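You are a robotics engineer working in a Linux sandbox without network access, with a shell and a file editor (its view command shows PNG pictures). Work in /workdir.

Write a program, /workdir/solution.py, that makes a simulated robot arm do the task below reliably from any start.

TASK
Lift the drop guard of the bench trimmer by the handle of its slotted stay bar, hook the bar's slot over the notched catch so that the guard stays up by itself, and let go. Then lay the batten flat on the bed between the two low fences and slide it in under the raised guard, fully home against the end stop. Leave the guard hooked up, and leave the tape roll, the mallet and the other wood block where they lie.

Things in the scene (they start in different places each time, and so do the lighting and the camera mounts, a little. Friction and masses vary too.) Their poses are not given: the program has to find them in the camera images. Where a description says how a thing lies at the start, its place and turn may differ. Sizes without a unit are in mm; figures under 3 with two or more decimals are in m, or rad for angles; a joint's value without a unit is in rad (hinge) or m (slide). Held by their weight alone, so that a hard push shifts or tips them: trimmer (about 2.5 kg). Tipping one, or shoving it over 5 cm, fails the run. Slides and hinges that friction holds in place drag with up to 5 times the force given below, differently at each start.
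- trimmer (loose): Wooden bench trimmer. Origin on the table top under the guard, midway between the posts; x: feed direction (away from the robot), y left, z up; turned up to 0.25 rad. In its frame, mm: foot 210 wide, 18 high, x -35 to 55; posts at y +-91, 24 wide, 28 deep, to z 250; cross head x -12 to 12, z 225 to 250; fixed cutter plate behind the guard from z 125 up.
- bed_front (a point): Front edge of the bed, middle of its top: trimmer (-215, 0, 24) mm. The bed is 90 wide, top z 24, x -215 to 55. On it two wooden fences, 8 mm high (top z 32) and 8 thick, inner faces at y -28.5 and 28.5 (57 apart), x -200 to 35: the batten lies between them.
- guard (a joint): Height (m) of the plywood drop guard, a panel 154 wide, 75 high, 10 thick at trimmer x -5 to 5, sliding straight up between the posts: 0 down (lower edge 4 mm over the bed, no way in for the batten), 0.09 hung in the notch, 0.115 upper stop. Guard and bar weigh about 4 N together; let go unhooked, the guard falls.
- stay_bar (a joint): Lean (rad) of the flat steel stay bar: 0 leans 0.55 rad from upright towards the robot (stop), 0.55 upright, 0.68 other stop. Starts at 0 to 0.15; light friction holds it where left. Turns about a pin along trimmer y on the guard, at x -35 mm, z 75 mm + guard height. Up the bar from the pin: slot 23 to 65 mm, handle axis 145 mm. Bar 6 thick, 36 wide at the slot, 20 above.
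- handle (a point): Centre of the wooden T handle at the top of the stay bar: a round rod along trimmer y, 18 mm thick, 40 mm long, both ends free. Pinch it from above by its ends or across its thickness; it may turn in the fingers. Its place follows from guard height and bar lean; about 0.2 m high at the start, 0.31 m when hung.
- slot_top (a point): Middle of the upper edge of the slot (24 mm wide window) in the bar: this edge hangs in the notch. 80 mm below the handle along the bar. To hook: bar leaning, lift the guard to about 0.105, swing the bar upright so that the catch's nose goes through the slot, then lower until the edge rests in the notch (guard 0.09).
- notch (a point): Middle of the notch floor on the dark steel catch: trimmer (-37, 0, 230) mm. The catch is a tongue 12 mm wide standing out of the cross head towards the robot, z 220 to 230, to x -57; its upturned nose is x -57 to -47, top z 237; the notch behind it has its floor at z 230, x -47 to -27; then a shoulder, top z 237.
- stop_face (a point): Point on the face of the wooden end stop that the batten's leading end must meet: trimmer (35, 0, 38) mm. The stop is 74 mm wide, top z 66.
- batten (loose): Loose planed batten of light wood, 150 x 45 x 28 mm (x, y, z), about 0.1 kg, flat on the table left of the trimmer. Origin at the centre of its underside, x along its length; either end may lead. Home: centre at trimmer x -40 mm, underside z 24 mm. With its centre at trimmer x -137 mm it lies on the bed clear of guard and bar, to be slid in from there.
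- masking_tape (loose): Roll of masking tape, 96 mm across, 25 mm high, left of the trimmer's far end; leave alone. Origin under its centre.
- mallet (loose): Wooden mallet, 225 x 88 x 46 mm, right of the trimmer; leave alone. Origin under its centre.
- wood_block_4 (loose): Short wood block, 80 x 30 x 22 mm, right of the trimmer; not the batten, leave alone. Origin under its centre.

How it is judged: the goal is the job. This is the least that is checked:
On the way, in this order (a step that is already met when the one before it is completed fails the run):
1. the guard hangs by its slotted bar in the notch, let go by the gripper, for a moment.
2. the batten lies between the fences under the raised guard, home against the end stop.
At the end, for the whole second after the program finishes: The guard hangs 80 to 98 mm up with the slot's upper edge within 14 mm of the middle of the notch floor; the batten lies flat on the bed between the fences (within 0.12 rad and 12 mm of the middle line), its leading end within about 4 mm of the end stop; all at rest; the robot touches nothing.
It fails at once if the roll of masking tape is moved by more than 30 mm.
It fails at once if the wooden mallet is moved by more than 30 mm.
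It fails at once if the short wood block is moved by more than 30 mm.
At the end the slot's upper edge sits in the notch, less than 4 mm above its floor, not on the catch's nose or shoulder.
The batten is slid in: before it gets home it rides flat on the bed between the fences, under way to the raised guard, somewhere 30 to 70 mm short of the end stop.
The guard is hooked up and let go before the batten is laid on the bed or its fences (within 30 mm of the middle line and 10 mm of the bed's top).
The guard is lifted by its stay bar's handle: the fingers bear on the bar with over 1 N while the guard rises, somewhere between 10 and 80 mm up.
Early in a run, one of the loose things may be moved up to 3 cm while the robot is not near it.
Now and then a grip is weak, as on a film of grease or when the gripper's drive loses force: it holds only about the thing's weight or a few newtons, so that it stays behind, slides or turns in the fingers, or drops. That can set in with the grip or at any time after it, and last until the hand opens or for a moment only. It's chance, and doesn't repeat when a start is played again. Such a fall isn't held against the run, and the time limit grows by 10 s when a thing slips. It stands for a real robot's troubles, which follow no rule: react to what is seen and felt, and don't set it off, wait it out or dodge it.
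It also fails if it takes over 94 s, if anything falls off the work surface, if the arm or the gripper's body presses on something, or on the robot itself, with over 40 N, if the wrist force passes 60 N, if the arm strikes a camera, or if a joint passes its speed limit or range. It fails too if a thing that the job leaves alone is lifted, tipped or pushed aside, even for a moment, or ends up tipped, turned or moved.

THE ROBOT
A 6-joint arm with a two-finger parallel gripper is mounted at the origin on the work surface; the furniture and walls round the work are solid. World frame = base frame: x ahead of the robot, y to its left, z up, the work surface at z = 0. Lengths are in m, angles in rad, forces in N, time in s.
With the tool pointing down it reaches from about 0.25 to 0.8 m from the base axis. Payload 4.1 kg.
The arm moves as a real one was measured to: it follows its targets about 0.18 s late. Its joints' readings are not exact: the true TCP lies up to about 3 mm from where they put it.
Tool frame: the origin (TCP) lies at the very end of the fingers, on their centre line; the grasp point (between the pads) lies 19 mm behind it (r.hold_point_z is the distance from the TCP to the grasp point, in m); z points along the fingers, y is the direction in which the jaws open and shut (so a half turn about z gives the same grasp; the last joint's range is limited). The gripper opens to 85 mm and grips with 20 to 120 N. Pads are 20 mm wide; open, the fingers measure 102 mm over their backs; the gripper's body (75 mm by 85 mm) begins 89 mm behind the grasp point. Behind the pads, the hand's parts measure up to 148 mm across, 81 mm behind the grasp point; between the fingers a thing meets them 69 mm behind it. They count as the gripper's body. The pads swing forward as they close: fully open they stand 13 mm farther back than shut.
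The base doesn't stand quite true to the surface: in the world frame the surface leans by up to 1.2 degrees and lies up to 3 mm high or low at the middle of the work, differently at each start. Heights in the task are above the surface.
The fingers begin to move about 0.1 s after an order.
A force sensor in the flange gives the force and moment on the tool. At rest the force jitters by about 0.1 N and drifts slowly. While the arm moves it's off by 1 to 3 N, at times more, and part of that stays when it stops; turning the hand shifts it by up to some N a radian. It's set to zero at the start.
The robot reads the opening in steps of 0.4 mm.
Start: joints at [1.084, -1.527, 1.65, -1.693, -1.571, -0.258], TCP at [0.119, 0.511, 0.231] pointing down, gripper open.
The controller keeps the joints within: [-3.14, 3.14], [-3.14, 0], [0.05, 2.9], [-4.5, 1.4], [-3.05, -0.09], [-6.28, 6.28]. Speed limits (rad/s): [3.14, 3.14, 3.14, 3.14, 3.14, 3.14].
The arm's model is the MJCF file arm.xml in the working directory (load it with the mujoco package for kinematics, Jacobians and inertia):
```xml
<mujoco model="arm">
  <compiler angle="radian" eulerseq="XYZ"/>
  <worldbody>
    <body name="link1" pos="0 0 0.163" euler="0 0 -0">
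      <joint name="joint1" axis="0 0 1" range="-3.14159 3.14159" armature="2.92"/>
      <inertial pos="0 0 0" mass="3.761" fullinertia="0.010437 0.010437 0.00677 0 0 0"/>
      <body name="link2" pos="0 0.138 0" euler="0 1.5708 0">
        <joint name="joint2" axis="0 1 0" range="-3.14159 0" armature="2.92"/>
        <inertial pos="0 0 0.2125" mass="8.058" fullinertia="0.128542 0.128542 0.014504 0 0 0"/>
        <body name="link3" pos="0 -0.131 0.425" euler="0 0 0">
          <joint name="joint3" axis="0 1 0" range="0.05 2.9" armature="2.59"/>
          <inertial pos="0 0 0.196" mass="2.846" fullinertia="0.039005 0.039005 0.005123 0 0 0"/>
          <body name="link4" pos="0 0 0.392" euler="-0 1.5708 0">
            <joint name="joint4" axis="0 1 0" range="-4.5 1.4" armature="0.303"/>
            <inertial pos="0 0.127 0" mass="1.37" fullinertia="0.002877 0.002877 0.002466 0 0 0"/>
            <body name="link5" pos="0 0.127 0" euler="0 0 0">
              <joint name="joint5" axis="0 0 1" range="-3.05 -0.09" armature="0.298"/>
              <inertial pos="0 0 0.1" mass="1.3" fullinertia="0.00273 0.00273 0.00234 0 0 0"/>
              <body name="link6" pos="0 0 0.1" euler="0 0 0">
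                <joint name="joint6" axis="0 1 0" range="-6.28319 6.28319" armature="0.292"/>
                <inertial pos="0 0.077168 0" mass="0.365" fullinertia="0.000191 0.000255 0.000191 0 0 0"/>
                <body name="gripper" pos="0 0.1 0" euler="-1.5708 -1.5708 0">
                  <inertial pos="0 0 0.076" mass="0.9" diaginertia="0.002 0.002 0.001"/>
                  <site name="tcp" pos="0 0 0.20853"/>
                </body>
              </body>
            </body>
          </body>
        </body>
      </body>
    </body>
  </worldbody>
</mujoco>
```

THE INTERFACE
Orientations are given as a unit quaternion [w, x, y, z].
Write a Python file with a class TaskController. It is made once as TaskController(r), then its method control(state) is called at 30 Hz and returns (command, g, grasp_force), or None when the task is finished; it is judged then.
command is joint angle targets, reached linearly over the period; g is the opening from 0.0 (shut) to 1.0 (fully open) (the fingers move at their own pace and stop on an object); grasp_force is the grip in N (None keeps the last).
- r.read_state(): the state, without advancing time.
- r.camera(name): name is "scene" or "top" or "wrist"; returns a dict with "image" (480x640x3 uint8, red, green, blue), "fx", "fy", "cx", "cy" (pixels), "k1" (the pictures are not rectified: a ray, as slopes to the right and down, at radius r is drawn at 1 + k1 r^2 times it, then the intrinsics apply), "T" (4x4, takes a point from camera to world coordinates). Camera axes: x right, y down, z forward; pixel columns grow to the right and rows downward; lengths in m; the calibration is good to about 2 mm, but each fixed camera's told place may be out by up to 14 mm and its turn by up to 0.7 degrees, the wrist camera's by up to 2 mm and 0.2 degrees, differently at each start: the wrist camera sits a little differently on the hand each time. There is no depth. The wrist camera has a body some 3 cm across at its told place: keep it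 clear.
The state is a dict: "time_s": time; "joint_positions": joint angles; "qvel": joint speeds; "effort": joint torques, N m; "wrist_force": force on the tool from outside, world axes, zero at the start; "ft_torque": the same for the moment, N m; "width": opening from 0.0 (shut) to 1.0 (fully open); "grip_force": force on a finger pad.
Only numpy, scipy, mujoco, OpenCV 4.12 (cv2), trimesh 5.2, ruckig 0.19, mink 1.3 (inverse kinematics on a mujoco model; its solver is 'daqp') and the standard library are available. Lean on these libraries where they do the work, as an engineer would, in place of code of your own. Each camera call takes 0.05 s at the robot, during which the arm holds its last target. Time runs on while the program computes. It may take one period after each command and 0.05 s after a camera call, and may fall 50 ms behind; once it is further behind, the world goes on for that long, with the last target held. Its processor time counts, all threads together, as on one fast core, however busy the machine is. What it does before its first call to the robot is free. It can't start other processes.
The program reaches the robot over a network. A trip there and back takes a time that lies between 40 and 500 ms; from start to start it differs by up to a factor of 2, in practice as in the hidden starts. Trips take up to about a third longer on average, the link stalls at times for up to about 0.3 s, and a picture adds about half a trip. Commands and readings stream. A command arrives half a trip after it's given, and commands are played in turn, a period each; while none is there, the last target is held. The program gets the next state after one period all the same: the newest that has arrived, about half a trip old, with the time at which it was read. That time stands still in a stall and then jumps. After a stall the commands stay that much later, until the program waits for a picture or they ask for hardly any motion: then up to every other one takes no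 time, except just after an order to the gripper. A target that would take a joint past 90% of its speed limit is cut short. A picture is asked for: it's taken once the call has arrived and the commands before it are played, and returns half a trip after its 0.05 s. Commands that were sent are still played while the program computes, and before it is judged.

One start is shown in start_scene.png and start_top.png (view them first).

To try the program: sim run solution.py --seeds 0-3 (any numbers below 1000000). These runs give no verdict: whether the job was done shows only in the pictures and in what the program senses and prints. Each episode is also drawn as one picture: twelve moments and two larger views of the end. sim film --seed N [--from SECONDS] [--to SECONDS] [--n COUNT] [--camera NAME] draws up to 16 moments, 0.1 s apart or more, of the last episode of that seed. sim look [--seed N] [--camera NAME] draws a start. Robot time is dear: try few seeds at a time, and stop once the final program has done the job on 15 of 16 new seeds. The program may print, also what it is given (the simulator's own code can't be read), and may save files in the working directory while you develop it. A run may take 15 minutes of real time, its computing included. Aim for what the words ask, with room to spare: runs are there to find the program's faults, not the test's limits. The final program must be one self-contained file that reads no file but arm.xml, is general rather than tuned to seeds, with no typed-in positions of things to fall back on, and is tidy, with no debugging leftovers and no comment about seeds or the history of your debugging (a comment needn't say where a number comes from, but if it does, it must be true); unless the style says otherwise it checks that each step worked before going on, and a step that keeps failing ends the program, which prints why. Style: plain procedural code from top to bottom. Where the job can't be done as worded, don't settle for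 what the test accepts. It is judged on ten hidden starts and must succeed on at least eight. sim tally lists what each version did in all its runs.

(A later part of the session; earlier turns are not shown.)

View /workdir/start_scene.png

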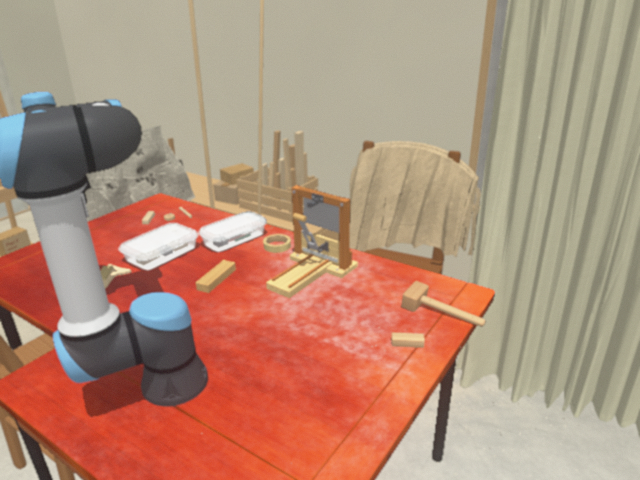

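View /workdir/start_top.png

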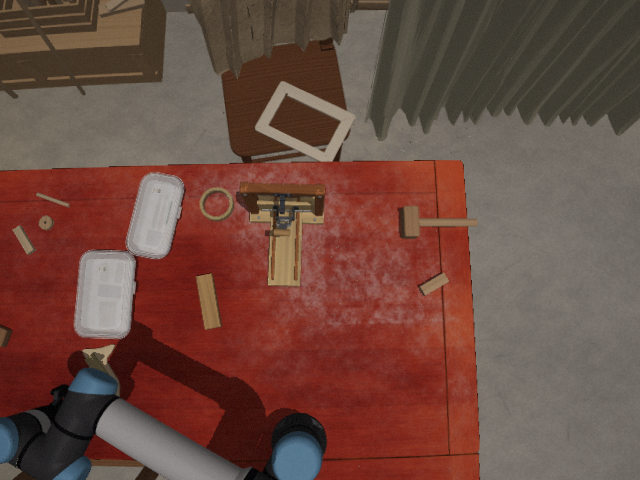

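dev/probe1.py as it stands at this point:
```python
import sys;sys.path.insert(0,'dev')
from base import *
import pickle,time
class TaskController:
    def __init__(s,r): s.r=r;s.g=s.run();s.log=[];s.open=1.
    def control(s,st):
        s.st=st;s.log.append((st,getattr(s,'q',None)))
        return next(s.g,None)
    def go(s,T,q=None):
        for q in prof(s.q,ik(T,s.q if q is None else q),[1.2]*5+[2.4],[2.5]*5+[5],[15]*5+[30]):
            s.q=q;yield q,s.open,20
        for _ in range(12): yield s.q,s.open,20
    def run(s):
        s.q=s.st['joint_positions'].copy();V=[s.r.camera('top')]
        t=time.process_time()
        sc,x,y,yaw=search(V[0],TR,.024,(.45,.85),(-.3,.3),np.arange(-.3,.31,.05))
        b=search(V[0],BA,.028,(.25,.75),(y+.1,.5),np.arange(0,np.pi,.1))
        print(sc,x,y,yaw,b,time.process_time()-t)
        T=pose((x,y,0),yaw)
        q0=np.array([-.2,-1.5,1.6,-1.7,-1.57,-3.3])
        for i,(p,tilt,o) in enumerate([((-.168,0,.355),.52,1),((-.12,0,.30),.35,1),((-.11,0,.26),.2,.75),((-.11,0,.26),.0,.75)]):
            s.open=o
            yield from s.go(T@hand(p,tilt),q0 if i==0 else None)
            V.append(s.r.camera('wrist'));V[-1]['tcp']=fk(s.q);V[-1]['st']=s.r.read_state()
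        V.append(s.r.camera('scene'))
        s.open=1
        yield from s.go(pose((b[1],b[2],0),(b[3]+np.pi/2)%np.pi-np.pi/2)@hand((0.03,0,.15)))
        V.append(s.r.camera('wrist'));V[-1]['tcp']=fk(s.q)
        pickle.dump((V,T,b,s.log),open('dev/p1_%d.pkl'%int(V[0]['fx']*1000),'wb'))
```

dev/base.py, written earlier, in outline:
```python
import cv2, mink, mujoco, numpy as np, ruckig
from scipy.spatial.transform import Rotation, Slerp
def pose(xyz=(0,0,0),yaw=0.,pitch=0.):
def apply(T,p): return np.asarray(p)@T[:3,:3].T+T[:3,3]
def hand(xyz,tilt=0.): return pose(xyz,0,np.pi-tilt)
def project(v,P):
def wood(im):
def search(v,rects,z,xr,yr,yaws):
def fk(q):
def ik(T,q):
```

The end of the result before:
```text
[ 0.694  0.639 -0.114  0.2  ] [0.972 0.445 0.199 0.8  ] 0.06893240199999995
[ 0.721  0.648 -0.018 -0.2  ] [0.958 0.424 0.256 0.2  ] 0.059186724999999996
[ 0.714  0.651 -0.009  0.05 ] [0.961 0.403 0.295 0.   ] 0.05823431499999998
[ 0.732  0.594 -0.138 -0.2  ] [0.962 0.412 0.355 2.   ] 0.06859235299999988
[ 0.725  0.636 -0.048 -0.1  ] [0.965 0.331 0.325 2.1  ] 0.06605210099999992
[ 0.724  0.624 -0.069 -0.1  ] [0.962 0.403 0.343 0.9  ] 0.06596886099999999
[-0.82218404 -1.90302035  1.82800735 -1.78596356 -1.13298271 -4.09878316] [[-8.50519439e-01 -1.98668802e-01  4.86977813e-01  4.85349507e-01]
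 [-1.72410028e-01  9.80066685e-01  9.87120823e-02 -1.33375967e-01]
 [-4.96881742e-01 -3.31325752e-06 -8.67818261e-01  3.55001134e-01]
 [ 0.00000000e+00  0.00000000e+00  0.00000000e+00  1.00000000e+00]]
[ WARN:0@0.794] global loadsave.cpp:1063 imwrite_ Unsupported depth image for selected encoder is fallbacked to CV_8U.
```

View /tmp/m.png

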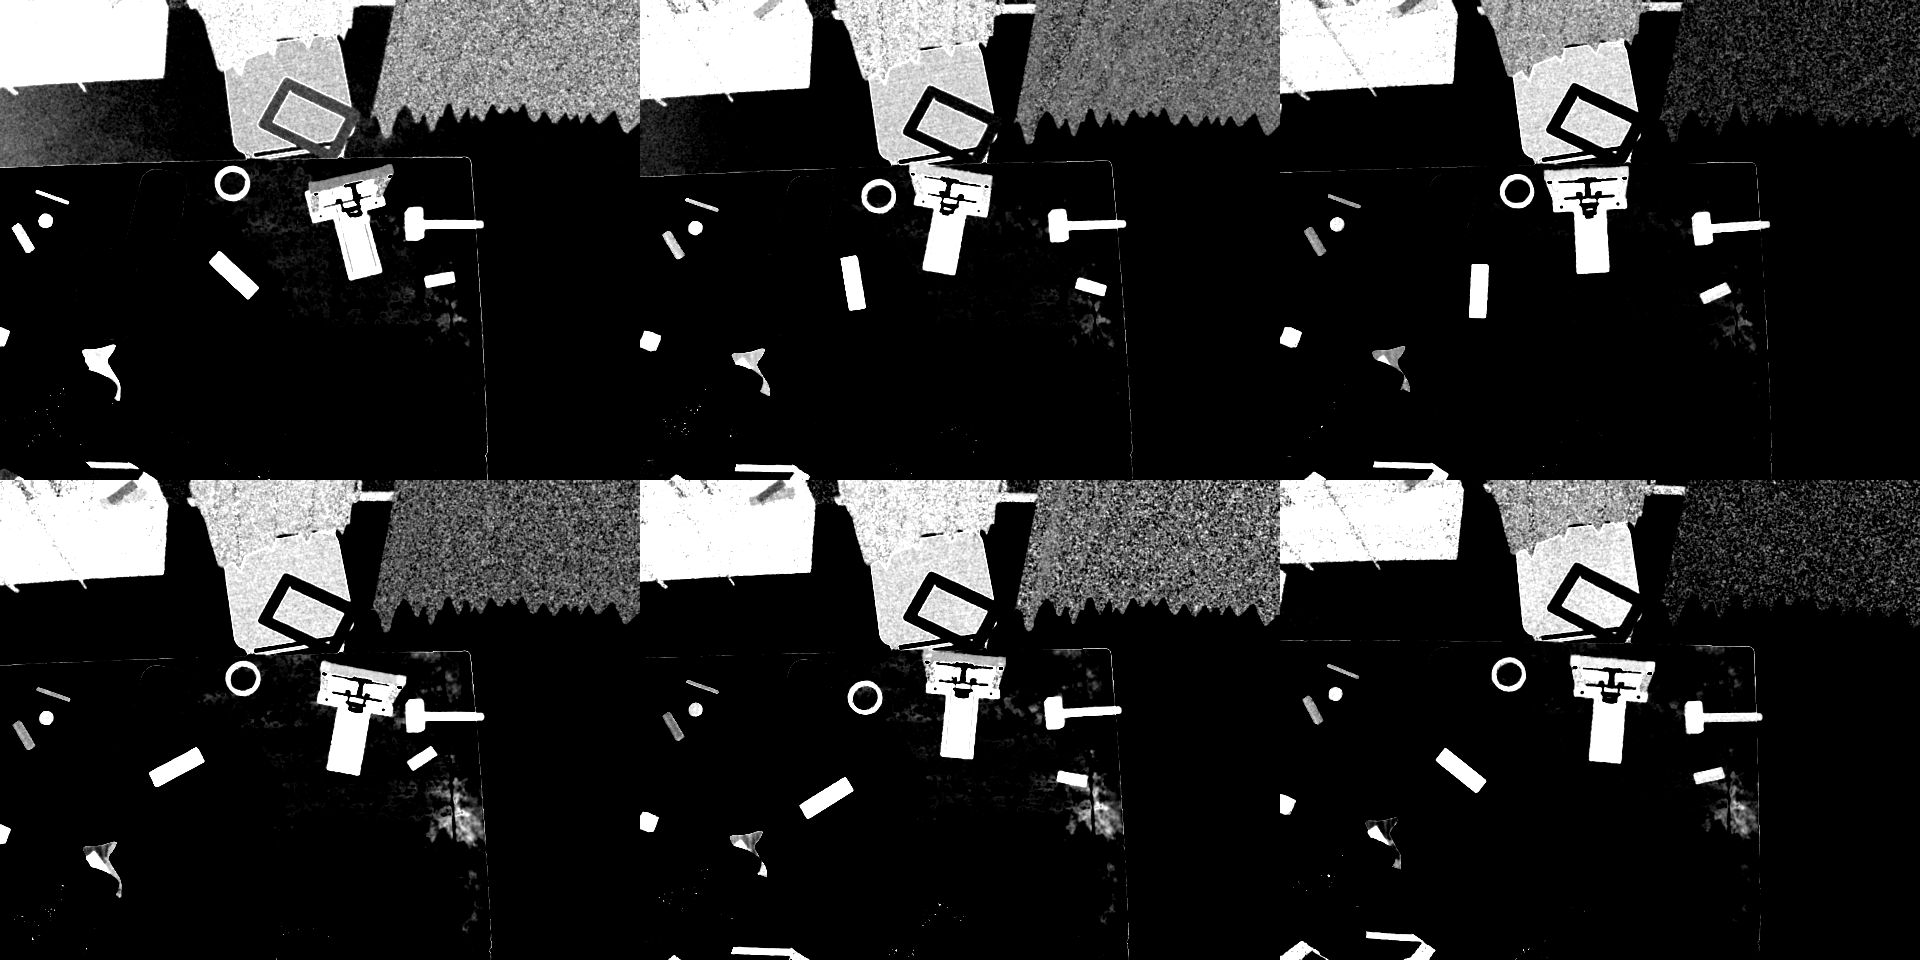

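```bash
cd /workdir; sim run dev/probe1.py --seeds 1; sim run dev/probe1.py --seeds 4;  python - <<'E'
import pickle,glob,cv2,numpy as np
for k,f in enumerate(sorted(glob.glob('dev/p1_*.pkl'))):
    V=pickle.load(open(f,'rb'))[0];im=[v['image'][...,::-1] for v in V[1:]]
    print(f);cv2.imwrite(f'/tmp/m{k}.png',np.vstack([np.hstack(im[:3]),np.hstack(im[3:])]))
E
```

View /tmp/m0.png

View /tmp/m1.png

```text
seed 1: ran (10.25 s)
  peaks (forces smoothed over 0.04 s; joint_speed as a share of its limit): {'wrist_N': 1.77, 'joint_speed': 0.75}
  printed:
    0.6931904 0.6390000000000005 -0.11399999999999955 0.1999999999999999 (np.float32(0.97205067), np.float64(0.4450000000000003), np.float64(0.19900000000000073), np.float64(0.8)) 0.07731123899999998
seed 1 drawn, picture: /workdir/pics/film_2_1.png
1 run
seed 4: ran (10.61 s, 0.05 s of it while the program computed)
  peaks (forces smoothed over 0.04 s; joint_speed as a share of its limit): {'wrist_N': 1.99, 'joint_speed': 0.74}
  printed:
    0.7325807 0.6330000000000005 -0.14999999999999958 -0.2 (np.float32(0.98120415), np.float64(0.4600000000000003), np.float64(0.34300000000000086), np.float64(2.0)) 0.083725563
seed 4 drawn, picture: /workdir/pics/film_3_4.png
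1 run
dev/p1_524199.pkl
```

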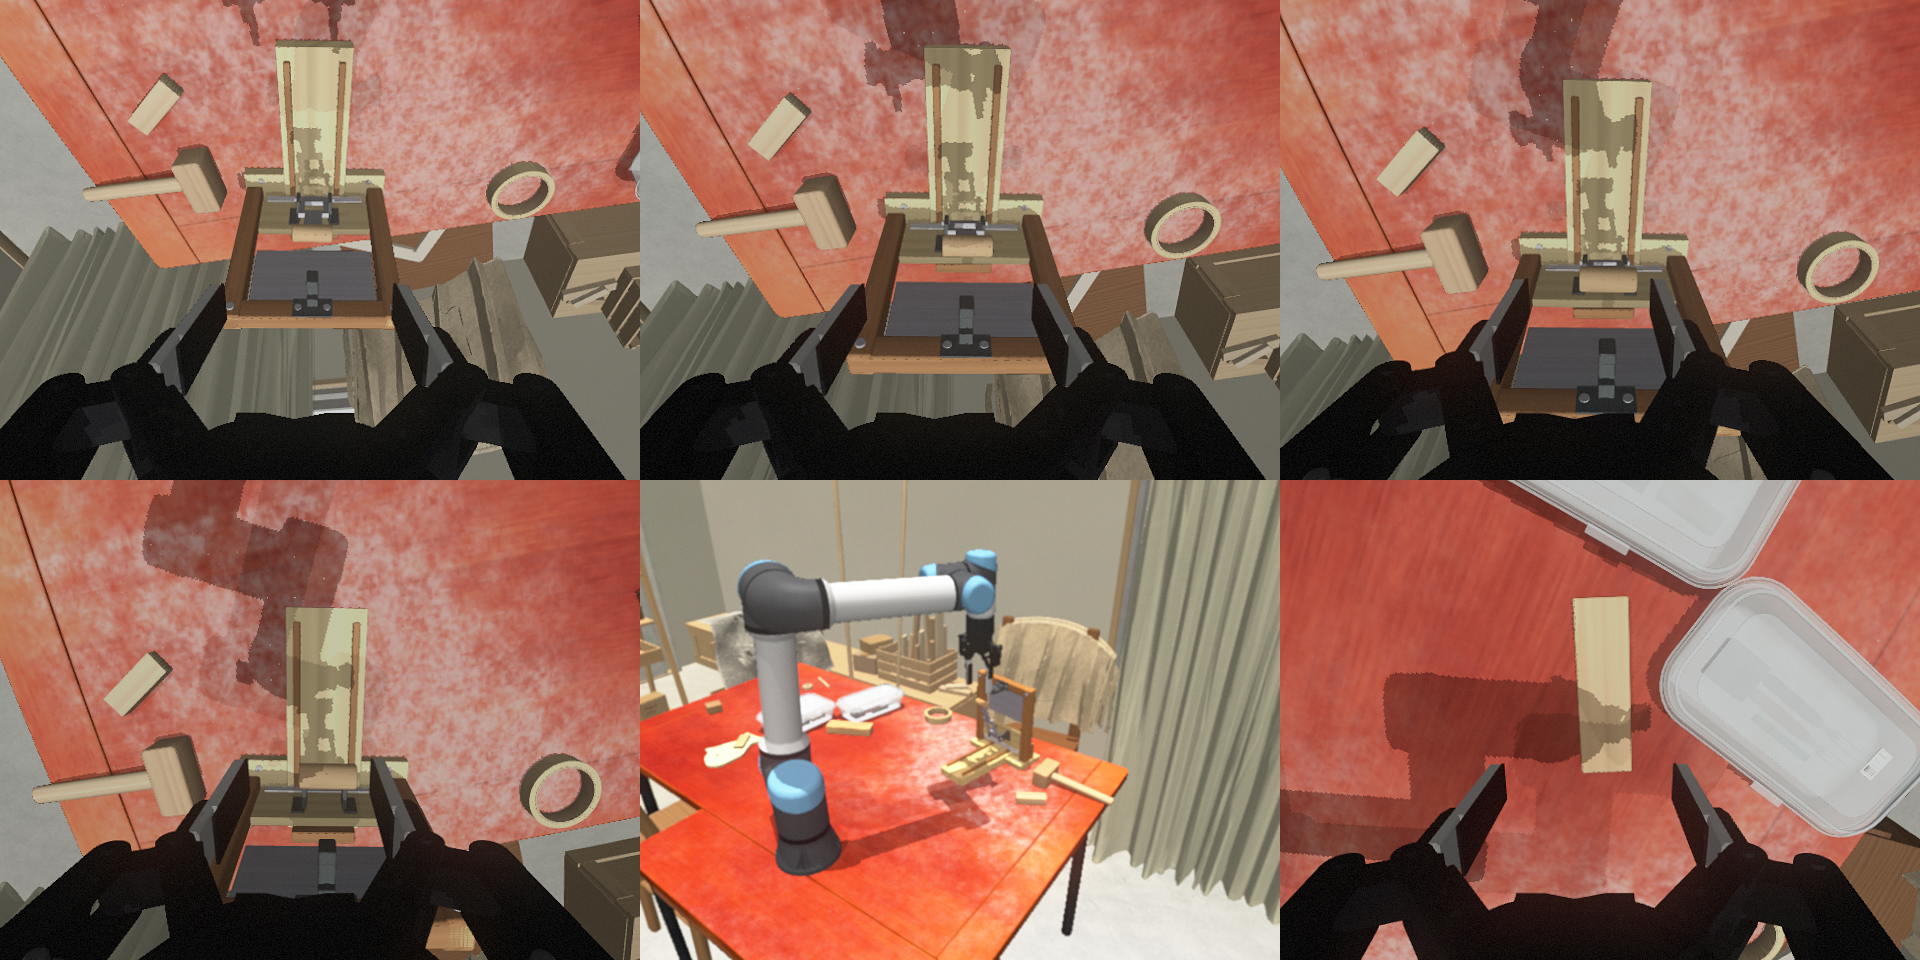

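```text
The path /tmp/m1.png does not exist. Please provide a valid path.
```

```bash
cd /workdir; mv dev/p1_524199.pkl dev/p1_4.pkl; python - <<'E'
import pickle,glob,cv2,numpy as np
V=pickle.load(open('dev/p1_4.pkl','rb'))[0]
a=V[1]['image'][150:350,215:415,::-1][::-1,::-1];b=V[2]['image'][170:390,205:425,::-1][::-1,::-1]
cv2.imwrite('/tmp/a.png',np.hstack([cv2.resize(x,(950,950),interpolation=cv2.INTER_CUBIC) for x in (a,b)]))
import sys;sys.path.insert(0,'dev')
from base import *
np.set_printoptions(precision=4,suppress=True)
for v in V:
    if 'tcp' in v: print(np.linalg.inv(v['tcp'])@v['T'], v['fx'],v['k1'])
log=pickle.load(open('dev/p1_4.pkl','rb'))[3]
for s,q in log[::4]: print(round(s['time_s'],2),s['wrist_force'],round(s['width'],3),None if q is None else (fk(s['joint_positions'])[:3,3]-fk(q)[:3,3]))
E
```

View /tmp/a.png

```text
[[-0.0006 -0.9651 -0.2618  0.0783]
 [ 1.     -0.0005 -0.0001  0.0069]
 [-0.     -0.2618  0.9651 -0.1888]
 [ 0.      0.      0.      1.    ]] 373.85365889238057 -0.04596062501039648
[[-0.     -0.9651 -0.262   0.0784]
 [ 1.     -0.     -0.0001  0.0067]
 [ 0.0001 -0.262   0.9651 -0.1889]
 [ 0.      0.      0.      1.    ]] 373.85365889238057 -0.04596062501039648
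[[-0.     -0.965  -0.2622  0.0784]
 [ 1.     -0.     -0.0001  0.0067]
 [ 0.0001 -0.2622  0.965  -0.1889]
 [ 0.      0.      0.      1.    ]] 373.85365889238057 -0.04596062501039648
[[-0.     -0.965  -0.2622  0.0784]
 [ 1.      0.     -0.0002  0.0067]
 [ 0.0002 -0.2622  0.965  -0.1888]
 [ 0.      0.      0.      1.    ]] 373.85365889238057 -0.04596062501039648
[[ 0.0003 -0.9651 -0.2619  0.0782]
 [ 1.      0.0004 -0.0001  0.0067]
 [ 0.0002 -0.2619  0.9651 -0.1889]
 [ 0.      0.      0.      1.    ]] 373.85365889238057 -0.04596062501039648
0.0 [0. 0. 0.] 1.002 None
0.33 [-0.1387  0.0908 -0.132 ] 1.002 [-0.0027  0.0007 -0.0004]
0.47 [-0.3583  0.7906 -0.1154] 1.002 [-0.02    0.0058 -0.0033]
0.6 [-0.5151  0.5776 -0.2531] 1.002 [-0.0504  0.0173 -0.0083]
0.72 [-1.7416  0.9154 -0.3668] 1.002 [-0.0894  0.0384 -0.0152]
0.85 [-0.7673  2.0201 -0.5279] 1.002 [-0.1175  0.0662 -0.0212]
1.0 [ 0.6843 -0.036  -1.7605] 1.002 [-0.1153  0.0877 -0.0227]
1.12 [ 2.6355  0.2636 -0.8707] 1.002 [-0.1078  0.1086 -0.024 ]
1.25 [ 2.9465 -0.9143 -1.0548] 1.002 [-0.0939  0.1263 -0.0246]
1.37 [ 4.7325 -1.2545 -2.2557] 1.002 [-0.0794  0.1448 -0.0257]
1.52 [ 3.1484 -2.1091 -2.5764] 1.002 [-0.0543  0.1489 -0.0246]
1.66 [ 3.6293 -1.7789 -0.4009] 1.002 [-0.0342  0.1601 -0.0252]
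1.79 [ 6.0421 -1.9058 -1.3798] 1.002 [-0.011   0.1609 -0.0247]
1.93 [ 6.8486 -3.0047  0.5668] 1.002 [ 0.0086  0.1437 -0.0219]
2.06 [ 6.5422 -2.2154  1.8219] 1.002 [ 0.0182  0.1086 -0.0166]
2.17 [ 4.8277 -2.6153  1.3716] 1.002 [ 0.0178  0.0757 -0.0117]
2.33 [ 4.98   -1.5626  0.8908] 1.002 [ 0.0082  0.0278 -0.0043]
2.45 [ 5.5277 -1.8132  1.9836] 1.002 [ 0.0031  0.01   -0.0016]
2.6 [ 5.2842 -0.4287  1.5107] 1.002 [ 0.0006  0.002  -0.0003]
2.73 [ 5.3599 -0.2608  1.6667] 1.002 [ 0.0002  0.0005 -0.0001]
3.06 [ 5.5961 -0.3101  1.719 ] 1.002 [-0.0011  0.0004  0.0012]
3.18 [ 5.7216 -0.0936  1.9188] 1.002 [-0.0084  0.0026  0.0089]
3.32 [ 5.6785 -0.4365  2.9661] 1.002 [-0.0201  0.0053  0.0224]
3.45 [ 6.4712 -1.015   2.1186] 1.002 [-0.0265  0.0052  0.0313]
3.59 [ 6.6257 -0.247   1.5777] 1.002 [-0.0209  0.0028  0.0259]
3.71 [ 6.6766 -0.687   1.5735] 1.002 [-0.0111  0.0011  0.014 ]
3.86 [ 6.724  -0.8163  0.8414] 1.002 [-0.0029  0.0002  0.0035]
3.97 [ 6.4346 -0.9184  0.9077] 1.002 [-0.0009  0.0001  0.001 ]
3.97 [ 6.4346 -0.9184  0.9077] 1.002 [-0.0009  0.0001  0.001 ]
4.5 [ 6.3716 -0.8631  1.2199] 1.002 [-0.0002  0.0001  0.0008]
4.64 [ 6.2281 -1.0448  1.2658] 0.971 [-0.0025  0.0007  0.009 ]
4.78 [ 6.243  -1.0093  1.8762] 0.756 [-0.0059  0.0014  0.0229]
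4.91 [ 6.5678 -0.7393  1.1331] 0.751 [-0.0065  0.0012  0.0272]
5.04 [ 6.9923 -0.7554  0.6876] 0.751 [-0.0037  0.0005  0.0165]
5.16 [ 7.4357 -0.6183  0.143 ] 0.751 [-0.0014  0.0001  0.0065]
5.31 [ 7.2363 -1.0488  0.973 ] 0.751 [-0.0003  0.      0.0013]
5.44 [ 6.7913 -0.6644  0.933 ] 0.751 [-0.0001  0.      0.0003]
5.78 [ 7.059  -0.6424  0.909 ] 0.751 [-0.  0.  0.]
5.92 [ 6.8132 -0.7831  0.7828] 0.751 [-0.0003  0.0002  0.0002]
6.03 [ 7.0399 -0.7204  0.6695] 0.751 [-0.0006  0.0004  0.0004]
6.17 [ 6.7201 -0.7991  0.1807] 0.751 [-0.0003  0.0002  0.0002]
6.32 [ 6.6232 -1.5192  0.9235] 0.751 [ 0.0004 -0.0002 -0.0003]
6.44 [ 7.2466 -1.0751  0.1196] 0.751 [ 0.0006 -0.0003 -0.0004]
6.58 [ 7.3122 -0.8922  0.2619] 0.751 [ 0.0004 -0.0002 -0.0002]
6.71 [ 7.6953 -1.4695  0.191 ] 0.751 [ 0.0002 -0.0001 -0.0001]
6.83 [ 7.8449 -1.2108  0.0936] 0.751 [ 0.0001 -0.     -0.0001]
7.33 [ 7.9763 -1.3699  0.2608] 0.751 [-0.0001 -0.0004  0.0001]
7.47 [ 7.8059 -1.3444  0.4018] 0.778 [-0.0031 -0.0094  0.0024]
7.61 [ 7.3559 -1.7378  0.4947] 0.993 [-0.0109 -0.0367  0.0094]
7.73 [ 7.2807 -2.6488  0.5206] 1.002 [-0.0177 -0.0779  0.0195]
7.88 [ 8.7082 -2.9832  0.7232] 1.002 [-0.0146 -0.1217  0.0297]
7.98 [ 6.7824 -1.7755  0.0641] 1.002 [ 0.0003 -0.1638  0.0394]
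8.13 [ 6.5707 -3.3492 -0.4049] 1.002 [ 0.0259 -0.1649  0.0397]
8.27 [ 6.4187 -1.7824  0.7765] 1.002 [ 0.0443 -0.1463  0.036 ]
8.41 [ 2.1761 -1.2389 -0.5282] 1.002 [ 0.0451 -0.103   0.0262]
8.53 [ 1.3978 -1.1898 -1.1221] 1.002 [ 0.0335 -0.0632  0.0165]
8.67 [ 3.6116 -0.1037 -0.4916] 1.002 [ 0.0153 -0.0262  0.007 ]
8.8 [ 3.2192 -0.8938  0.056 ] 1.002 [ 0.0045 -0.0075  0.002 ]
8.93 [ 3.102  -1.7087  0.1497] 1.002 [ 0.001  -0.0017  0.0005]
9.07 [ 3.0651 -2.0145  0.1062] 1.002 [ 0.0002 -0.0004  0.0001]
```

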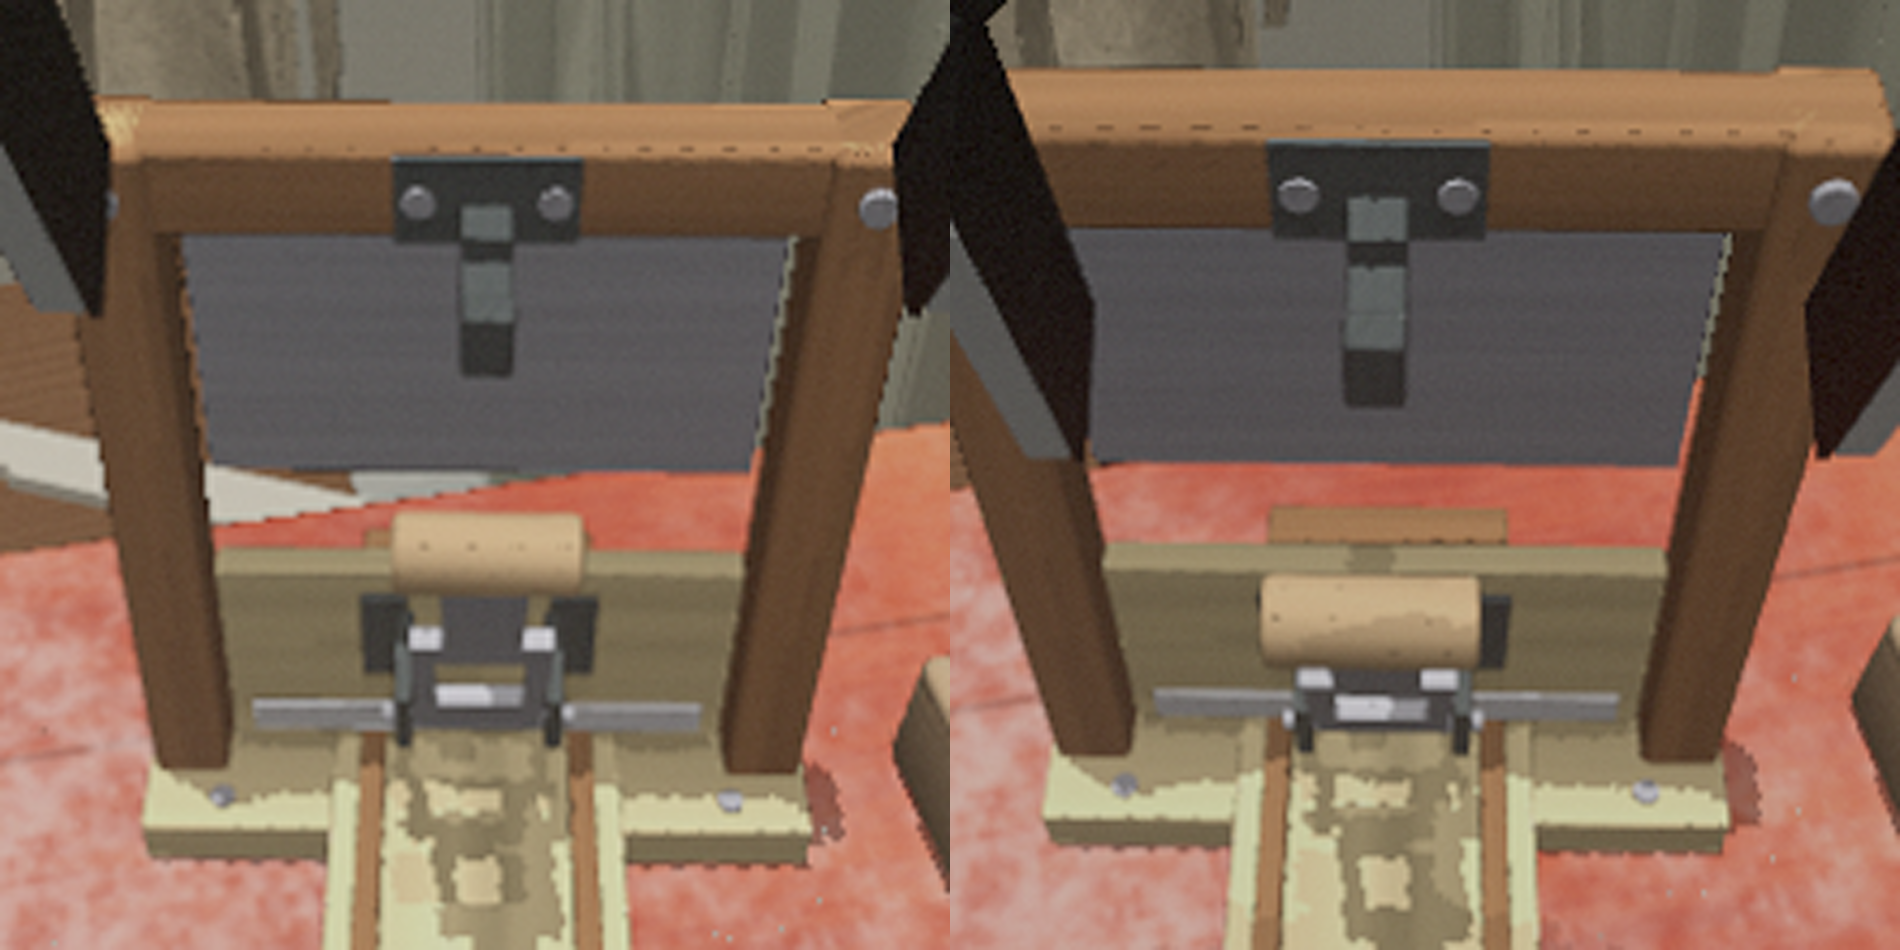

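```bash
cd /workdir; cat > dev/vis.py <<'E'
from base import *
from scipy.optimize import least_squares
import itertools
FRAME=[(-35,55,-105,105,0,18),(-215,55,-45,45,0,24),(-200,35,28.5,36.5,24,32),(-200,35,-36.5,-28.5,24,32),
 (-14,14,79,103,18,250),(-14,14,-103,-79,18,250),(-12,12,-79,79,225,250),(35,55,-37,37,24,66),
 (-57,-12,-6,6,220,230),(-57,-47,-6,6,230,237),(-27,-12,-6,6,230,237),(7,10,-76,76,125,225)]
GUARD=[(-5,5,-77,77,28,103)]
BAR=[(-3,3,12,18,0,75),(-3,3,-18,-12,0,75),(-3,3,-12,12,0,23),(-3,3,-12,12,65,75),(-3,3,-10,10,75,138)]
def build(parts,rod=False):
    spec=mujoco.MjSpec();pts=[]
    for k,boxes in enumerate(parts):
        body=spec.worldbody.add_body(mocap=True)
        for box in np.reshape(boxes,(-1,3,2))/1000:
            c,h=box.mean(1),np.ptp(box,axis=1)/2
            body.add_geom(type=mujoco.mjtGeom.mjGEOM_BOX,pos=c,size=h)
            for ax,s1,s2 in itertools.product(range(3),(-1,1),(-1,1)):
                n=int(2*h[ax]/0.006)
                out=np.roll([0,s1,s2],ax);t=np.eye(3)[ax]
                for u in (np.arange(n)+.5)/max(n,1)*2-1:
                    pts.append([k,*(c+out*h+u*h*t),*t,*out])
    if rod:
        body.add_geom(type=mujoco.mjtGeom.mjGEOM_CYLINDER,fromto=[0,-.02,.145,0,.02,.145],size=[.009,0,0])
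        for a,s in itertools.product(np.arange(0,2*np.pi,np.pi/12),(-1,1)):
            pts.append([k,.009*np.cos(a),.02*s,.145+.009*np.sin(a),-np.sin(a),0,np.cos(a),np.cos(a),s,np.sin(a)])
    m=spec.compile();return dict(m=m,d=mujoco.MjData(m),pts=np.array(pts),rod=rod)
TRIM=build([FRAME,GUARD,BAR],True);BAT=build([[(-75,75,-22.5,22.5,0,28)]])
def frames(p):
    T=np.eye(4);T[:3,:3]=Rotation.from_euler('ZYX',p[3:6]).as_matrix();T[:3,3]=p[:3]
    if len(p)==6:return T[None]
    return np.array([T,T@pose((0,0,p[6])),T@pose((-.035,0,.075+p[6]),0,p[7]-.55)])
def place(F,k,P): return np.einsum('nij,nj->ni',F[k,:3,:3],P)+F[k,:3,3]
def visible(M,p,v):
    F=frames(p);eye=v['T'][:3,3];pts=M['pts']
    if M['rod']:
        e=apply(np.linalg.inv(F[2]),eye)-[0,0,.145];a=np.arctan2(e[2],e[0]);da=np.arccos(.009/np.hypot(e[0],e[2]))
        pts=np.vstack([pts,[[2,.009*np.cos(b),y,.145+.009*np.sin(b),0,1,0,np.cos(b),0,np.sin(b)] for b in (a-da,a+da) for y in np.linspace(-.017,.017,18)]])
    k=pts[:,0].astype(int);m,d=M['m'],M['d']
    d.mocap_pos[:]=F[:,:3,3];d.mocap_quat[:]=Rotation.from_matrix(F[:,:3,:3]).as_quat(scalar_first=True);mujoco.mj_kinematics(m,d)
    best=np.zeros(len(pts),bool)
    P=place(F,k,pts[:,1:4]);ray=P-eye
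    L=np.linalg.norm(ray,axis=1)
    tgt=place(F,k,pts[:,1:4]-1e-4*pts[:,7:10])-eye;L=np.linalg.norm(tgt,axis=1)
    dist=np.zeros(len(pts));gid=np.zeros(len(pts),np.int32)
    mujoco.mj_multiRay(m,d,eye.copy(),(tgt/L[:,None]).ravel(),None,1,-1,gid,dist,None,len(pts),10.)
    ok=(dist<0)|(dist>L-.002)
    uv=project(v,P);ok&=(uv>8).all(1)&(uv<[632,472]).all(1)
    if 'tcp' in v:
        Ti=np.linalg.inv(v['tcp']);e=apply(Ti,eye);r=apply(Ti,P)-e
        for x in (.012,-.012):
            t=(x-e[0])/np.minimum(r[:,0],-1e-9);h=e+t[:,None]*r
            ok&=~((t<1)&(h[:,2]<.003)&((abs(h[:,1])>v['gap']/2-.002)|(h[:,2]<-.07)))
    pts=pts[ok];k=k[ok];uv=uv[ok]
    t=project(v,place(F,k,pts[:,1:4]+.001*pts[:,4:7]))-uv;n=np.linalg.norm(t,axis=1)
    keep=n>.25
    return k[keep],pts[keep,1:4],uv[keep],(t[:,::-1]*[1,-1]/n[:,None])[keep]
def features(im):
    f=np.sqrt(cv2.GaussianBlur(im.astype(np.float32),(0,0),.7)+10)
    r,g,b=cv2.split(f);return cv2.merge([(r+g+b)/3,2*(r-g),2*(g-b)])
def contrast(v,uv,n,offs):
    if 'f' not in v:v['f']=features(v['image'])
    t=n[:,::-1]*[1,-1];g=0
    for s in (-1.5,0,1.5):
        for sign in (-1,1):
            xy=(uv+s*t)[:,None]+(offs+.6*sign)[None,:,None]*n[:,None]
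            g=g+sign*cv2.remap(v['f'],xy.astype(np.float32),None,cv2.INTER_LINEAR)
    return np.linalg.norm(g,axis=-1)/3
def fit(M,p,views,sig,reaches=(8,6,4,3,2,2)):
    p=np.array(p,float);p0=p.copy();sig=np.array(sig)
    for R in reaches:
        offs=np.arange(-R,R+.01,.25);obs=[]
        for v in views:
            k,P,uv,n=visible(M,p,v);c=contrast(v,uv,n,offs)
            peak=np.zeros_like(c,bool);peak[:,1:-1]=(c[:,1:-1]>=c[:,:-2])&(c[:,1:-1]>c[:,2:])&(c[:,1:-1]>.3)
            s=peak*np.sqrt(c)*np.exp(-(offs/R)**2);j=s.argmax(1);ok=s.max(1)>0
            obs.append((v,k[ok],P[ok],(uv+offs[j,None]*n)[ok],n[ok],len(k)))
        def res(z):
            F=frames(p0+z*sig)
            return np.concatenate([((project(v,place(F,k,P))-uv)*n).sum(1)/(R/4) for v,k,P,uv,n,_ in obs]+[z])
        sol=least_squares(res,(p-p0)/sig,loss='cauchy',max_nfev=6);p=p0+sol.x*sig
    e=sol.fun[:-len(p)]*R/4
    return p,(abs(e)<1).sum()/sum(o[5] for o in obs),np.median(abs(e))
def score(M,p,v,parts):
    k,P,uv,n=visible(M,p,v);s=np.isin(k,parts)
    return np.minimum(contrast(v,uv[s],n[s],np.array([-.75,0,.75])).max(1),1).mean()
def draw(M,p,v,z=3):
    im=cv2.resize(v['image'][...,::-1].copy(),None,fx=z,fy=z,interpolation=cv2.INTER_CUBIC)
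    k,P,uv,n=visible(M,p,v)
    for kk,u in zip(k,uv):cv2.circle(im,tuple(np.round((u+.5)*z-.5).astype(int)),1,[(255,0,0),(0,255,0),(255,0,255)][kk],-1)
    return im
E
cat > dev/t1.py <<'E'
import sys;sys.path.insert(0,'dev')
from vis import *
import pickle,time
np.set_printoptions(precision=4,suppress=True,linewidth=160)
V,T,b,log=pickle.load(open('dev/p1_4.pkl','rb'))
for v in V[1:5]:v['gap']=v['st']['width']*.085
t=time.time()
sc,x,y,yaw=search(V[1],TR,.024,(T[0,3]-.06,T[0,3]+.06),(T[1,3]-.06,T[1,3]+.06),np.arange(-.3,.31,.02));print(sc,x,y,yaw,time.time()-t)
p=np.array([x,y,0,yaw,0,0,0,.07])
out=[]
for v in V[1:5]:
    t=time.time()
    p1,f,e=fit(TRIM,p,[v],[.01,.01,.01,.05,.02,.02,1e-5,1e-5]);t1=time.time()-t
    s=[score(TRIM,np.r_[p1[:7],l],v,[2]) for l in np.arange(0,.2,.01)];print(np.round(s,2))
    p1[7]=np.argmax(s)*.01
    p1,f,e=fit(TRIM,p1,[v],[.01,.01,.01,.05,.02,.02,.01,.05],(3,2,2));print(p1,f,e,t1,time.time()-t, apply(frames(p1)[2],[0,0,.145]))
    out.append(draw(TRIM,p1,v,4)[100:1600,750:1800])
print(fit(TRIM,p1,V[1:5],[.01,.01,.01,.05,.02,.02,.01,.05],(3,2,2)))
cv2.imwrite('/tmp/a.png',np.hstack(out[:2]))
v=V[6];v['gap']=.085
sc,x,y,yaw=search(v,BA,.028,(b[1]-.06,b[1]+.06),(b[2]-.06,b[2]+.06),np.arange(0,np.pi,.05));print(sc,x,y,yaw)
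print(fit(BAT,[x,y,0,yaw,0,0],[v],[.01,.01,.01,.05,.001,.001]))
E
python -c "import mujoco;print(mujoco.__version__, mujoco.mj_multiRay.__doc__)"; python dev/t1.py
```

View /tmp/a.png

```text
3.10.0 mj_multiRay(m: mujoco._structs.MjModel, d: mujoco._structs.MjData, pnt: typing.Annotated[numpy.typing.NDArray[numpy.float64], "[3, 1]"], vec: typing.Annotated[numpy.typing.NDArray[numpy.float64], "[m, 1]"], geomgroup: typing.Annotated[numpy.typing.NDArray[numpy.uint8], "[6, 1]"] | None, flg_static: bool, bodyexclude: typing.SupportsInt | typing.SupportsIndex, geomid: typing.Annotated[numpy.typing.NDArray[numpy.int32], "[m, 1]", "flags.writeable"], dist: typing.Annotated[numpy.typing.NDArray[numpy.float64], "[m, 1]", "flags.writeable"], normal: typing.Annotated[numpy.typing.NDArray[numpy.float64], "[m, 1]", "flags.writeable"] | None, nray: typing.SupportsInt | typing.SupportsIndex, cutoff: typing.SupportsFloat | typing.SupportsIndex) -> None

Intersect multiple rays emanating from a single point, compute normals if given. Similar semantics to mj_ray, but vec, normal and dist are arrays. Geoms further than cutoff are ignored.

0.6774384 0.6480000000000007 -0.1589999999999993 -0.21999999999999992 0.05199790000915527
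[0.71 0.72 0.73 0.71 0.64 0.56 0.55 0.57 0.56 0.51 0.75 0.89 0.88 0.86 0.76 0.78 0.73 0.72 0.68 0.65]
[ 0.6545 -0.1616 -0.0016 -0.2178  0.0041 -0.0053  0.      0.117 ] 0.8529741863075196 0.2530018839863711 0.10151433944702148 0.17716360092163086 [ 0.562  -0.14    0.2054]
[0.42 0.39 0.48 0.48 0.44 0.36 0.38 0.48 0.5  0.54 0.55 0.44 0.44 0.57 0.56 0.36 0.33 0.47 0.45 0.43]
[ 0.6466 -0.1532  0.0108 -0.214  -0.0421 -0.0074  0.0035  0.1443] 0.469553450608931 0.479067899705825 0.08106517791748047 0.1505289077758789 [ 0.5482 -0.1302  0.2184]
[0.28 0.23 0.15 0.18 0.31 0.37 0.55 0.6  0.51 0.44 0.58 0.42 0.26 0.43 0.46 0.4  0.28 0.27 0.39 0.53]
[ 0.6419 -0.1488  0.0126 -0.161  -0.0104  0.0155  0.004   0.0879] 0.35802469135802467 0.7836313871154799 0.0708162784576416 0.13409686088562012 [ 0.5409 -0.1357  0.2203]
[0.34 0.34 0.31 0.28 0.28 0.28 0.54 0.63 0.5  0.49 0.32 0.29 0.26 0.22 0.24 0.21 0.2  0.24 0.34 0.51]
[ 0.6495 -0.1547 -0.0017 -0.2146  0.0064 -0.0106  0.0037  0.0603] 0.6048387096774194 0.24000400509209036 0.05618453025817871 0.11332392692565918 [ 0.5504 -0.1309  0.2056]
(array([ 0.6493, -0.1545,  0.0017, -0.2159,  0.0042, -0.0091,  0.0026,  0.0587]), np.float64(0.39728682170542634), np.float64(0.5136612619099306))
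0.89647615 0.46900000000000047 0.340000000000001 2.0500000000000003
(array([ 0.4689,  0.3402, -0.0012,  2.0365, -0.    , -0.    ]), np.float64(1.0), np.float64(0.2038311834725098))
```

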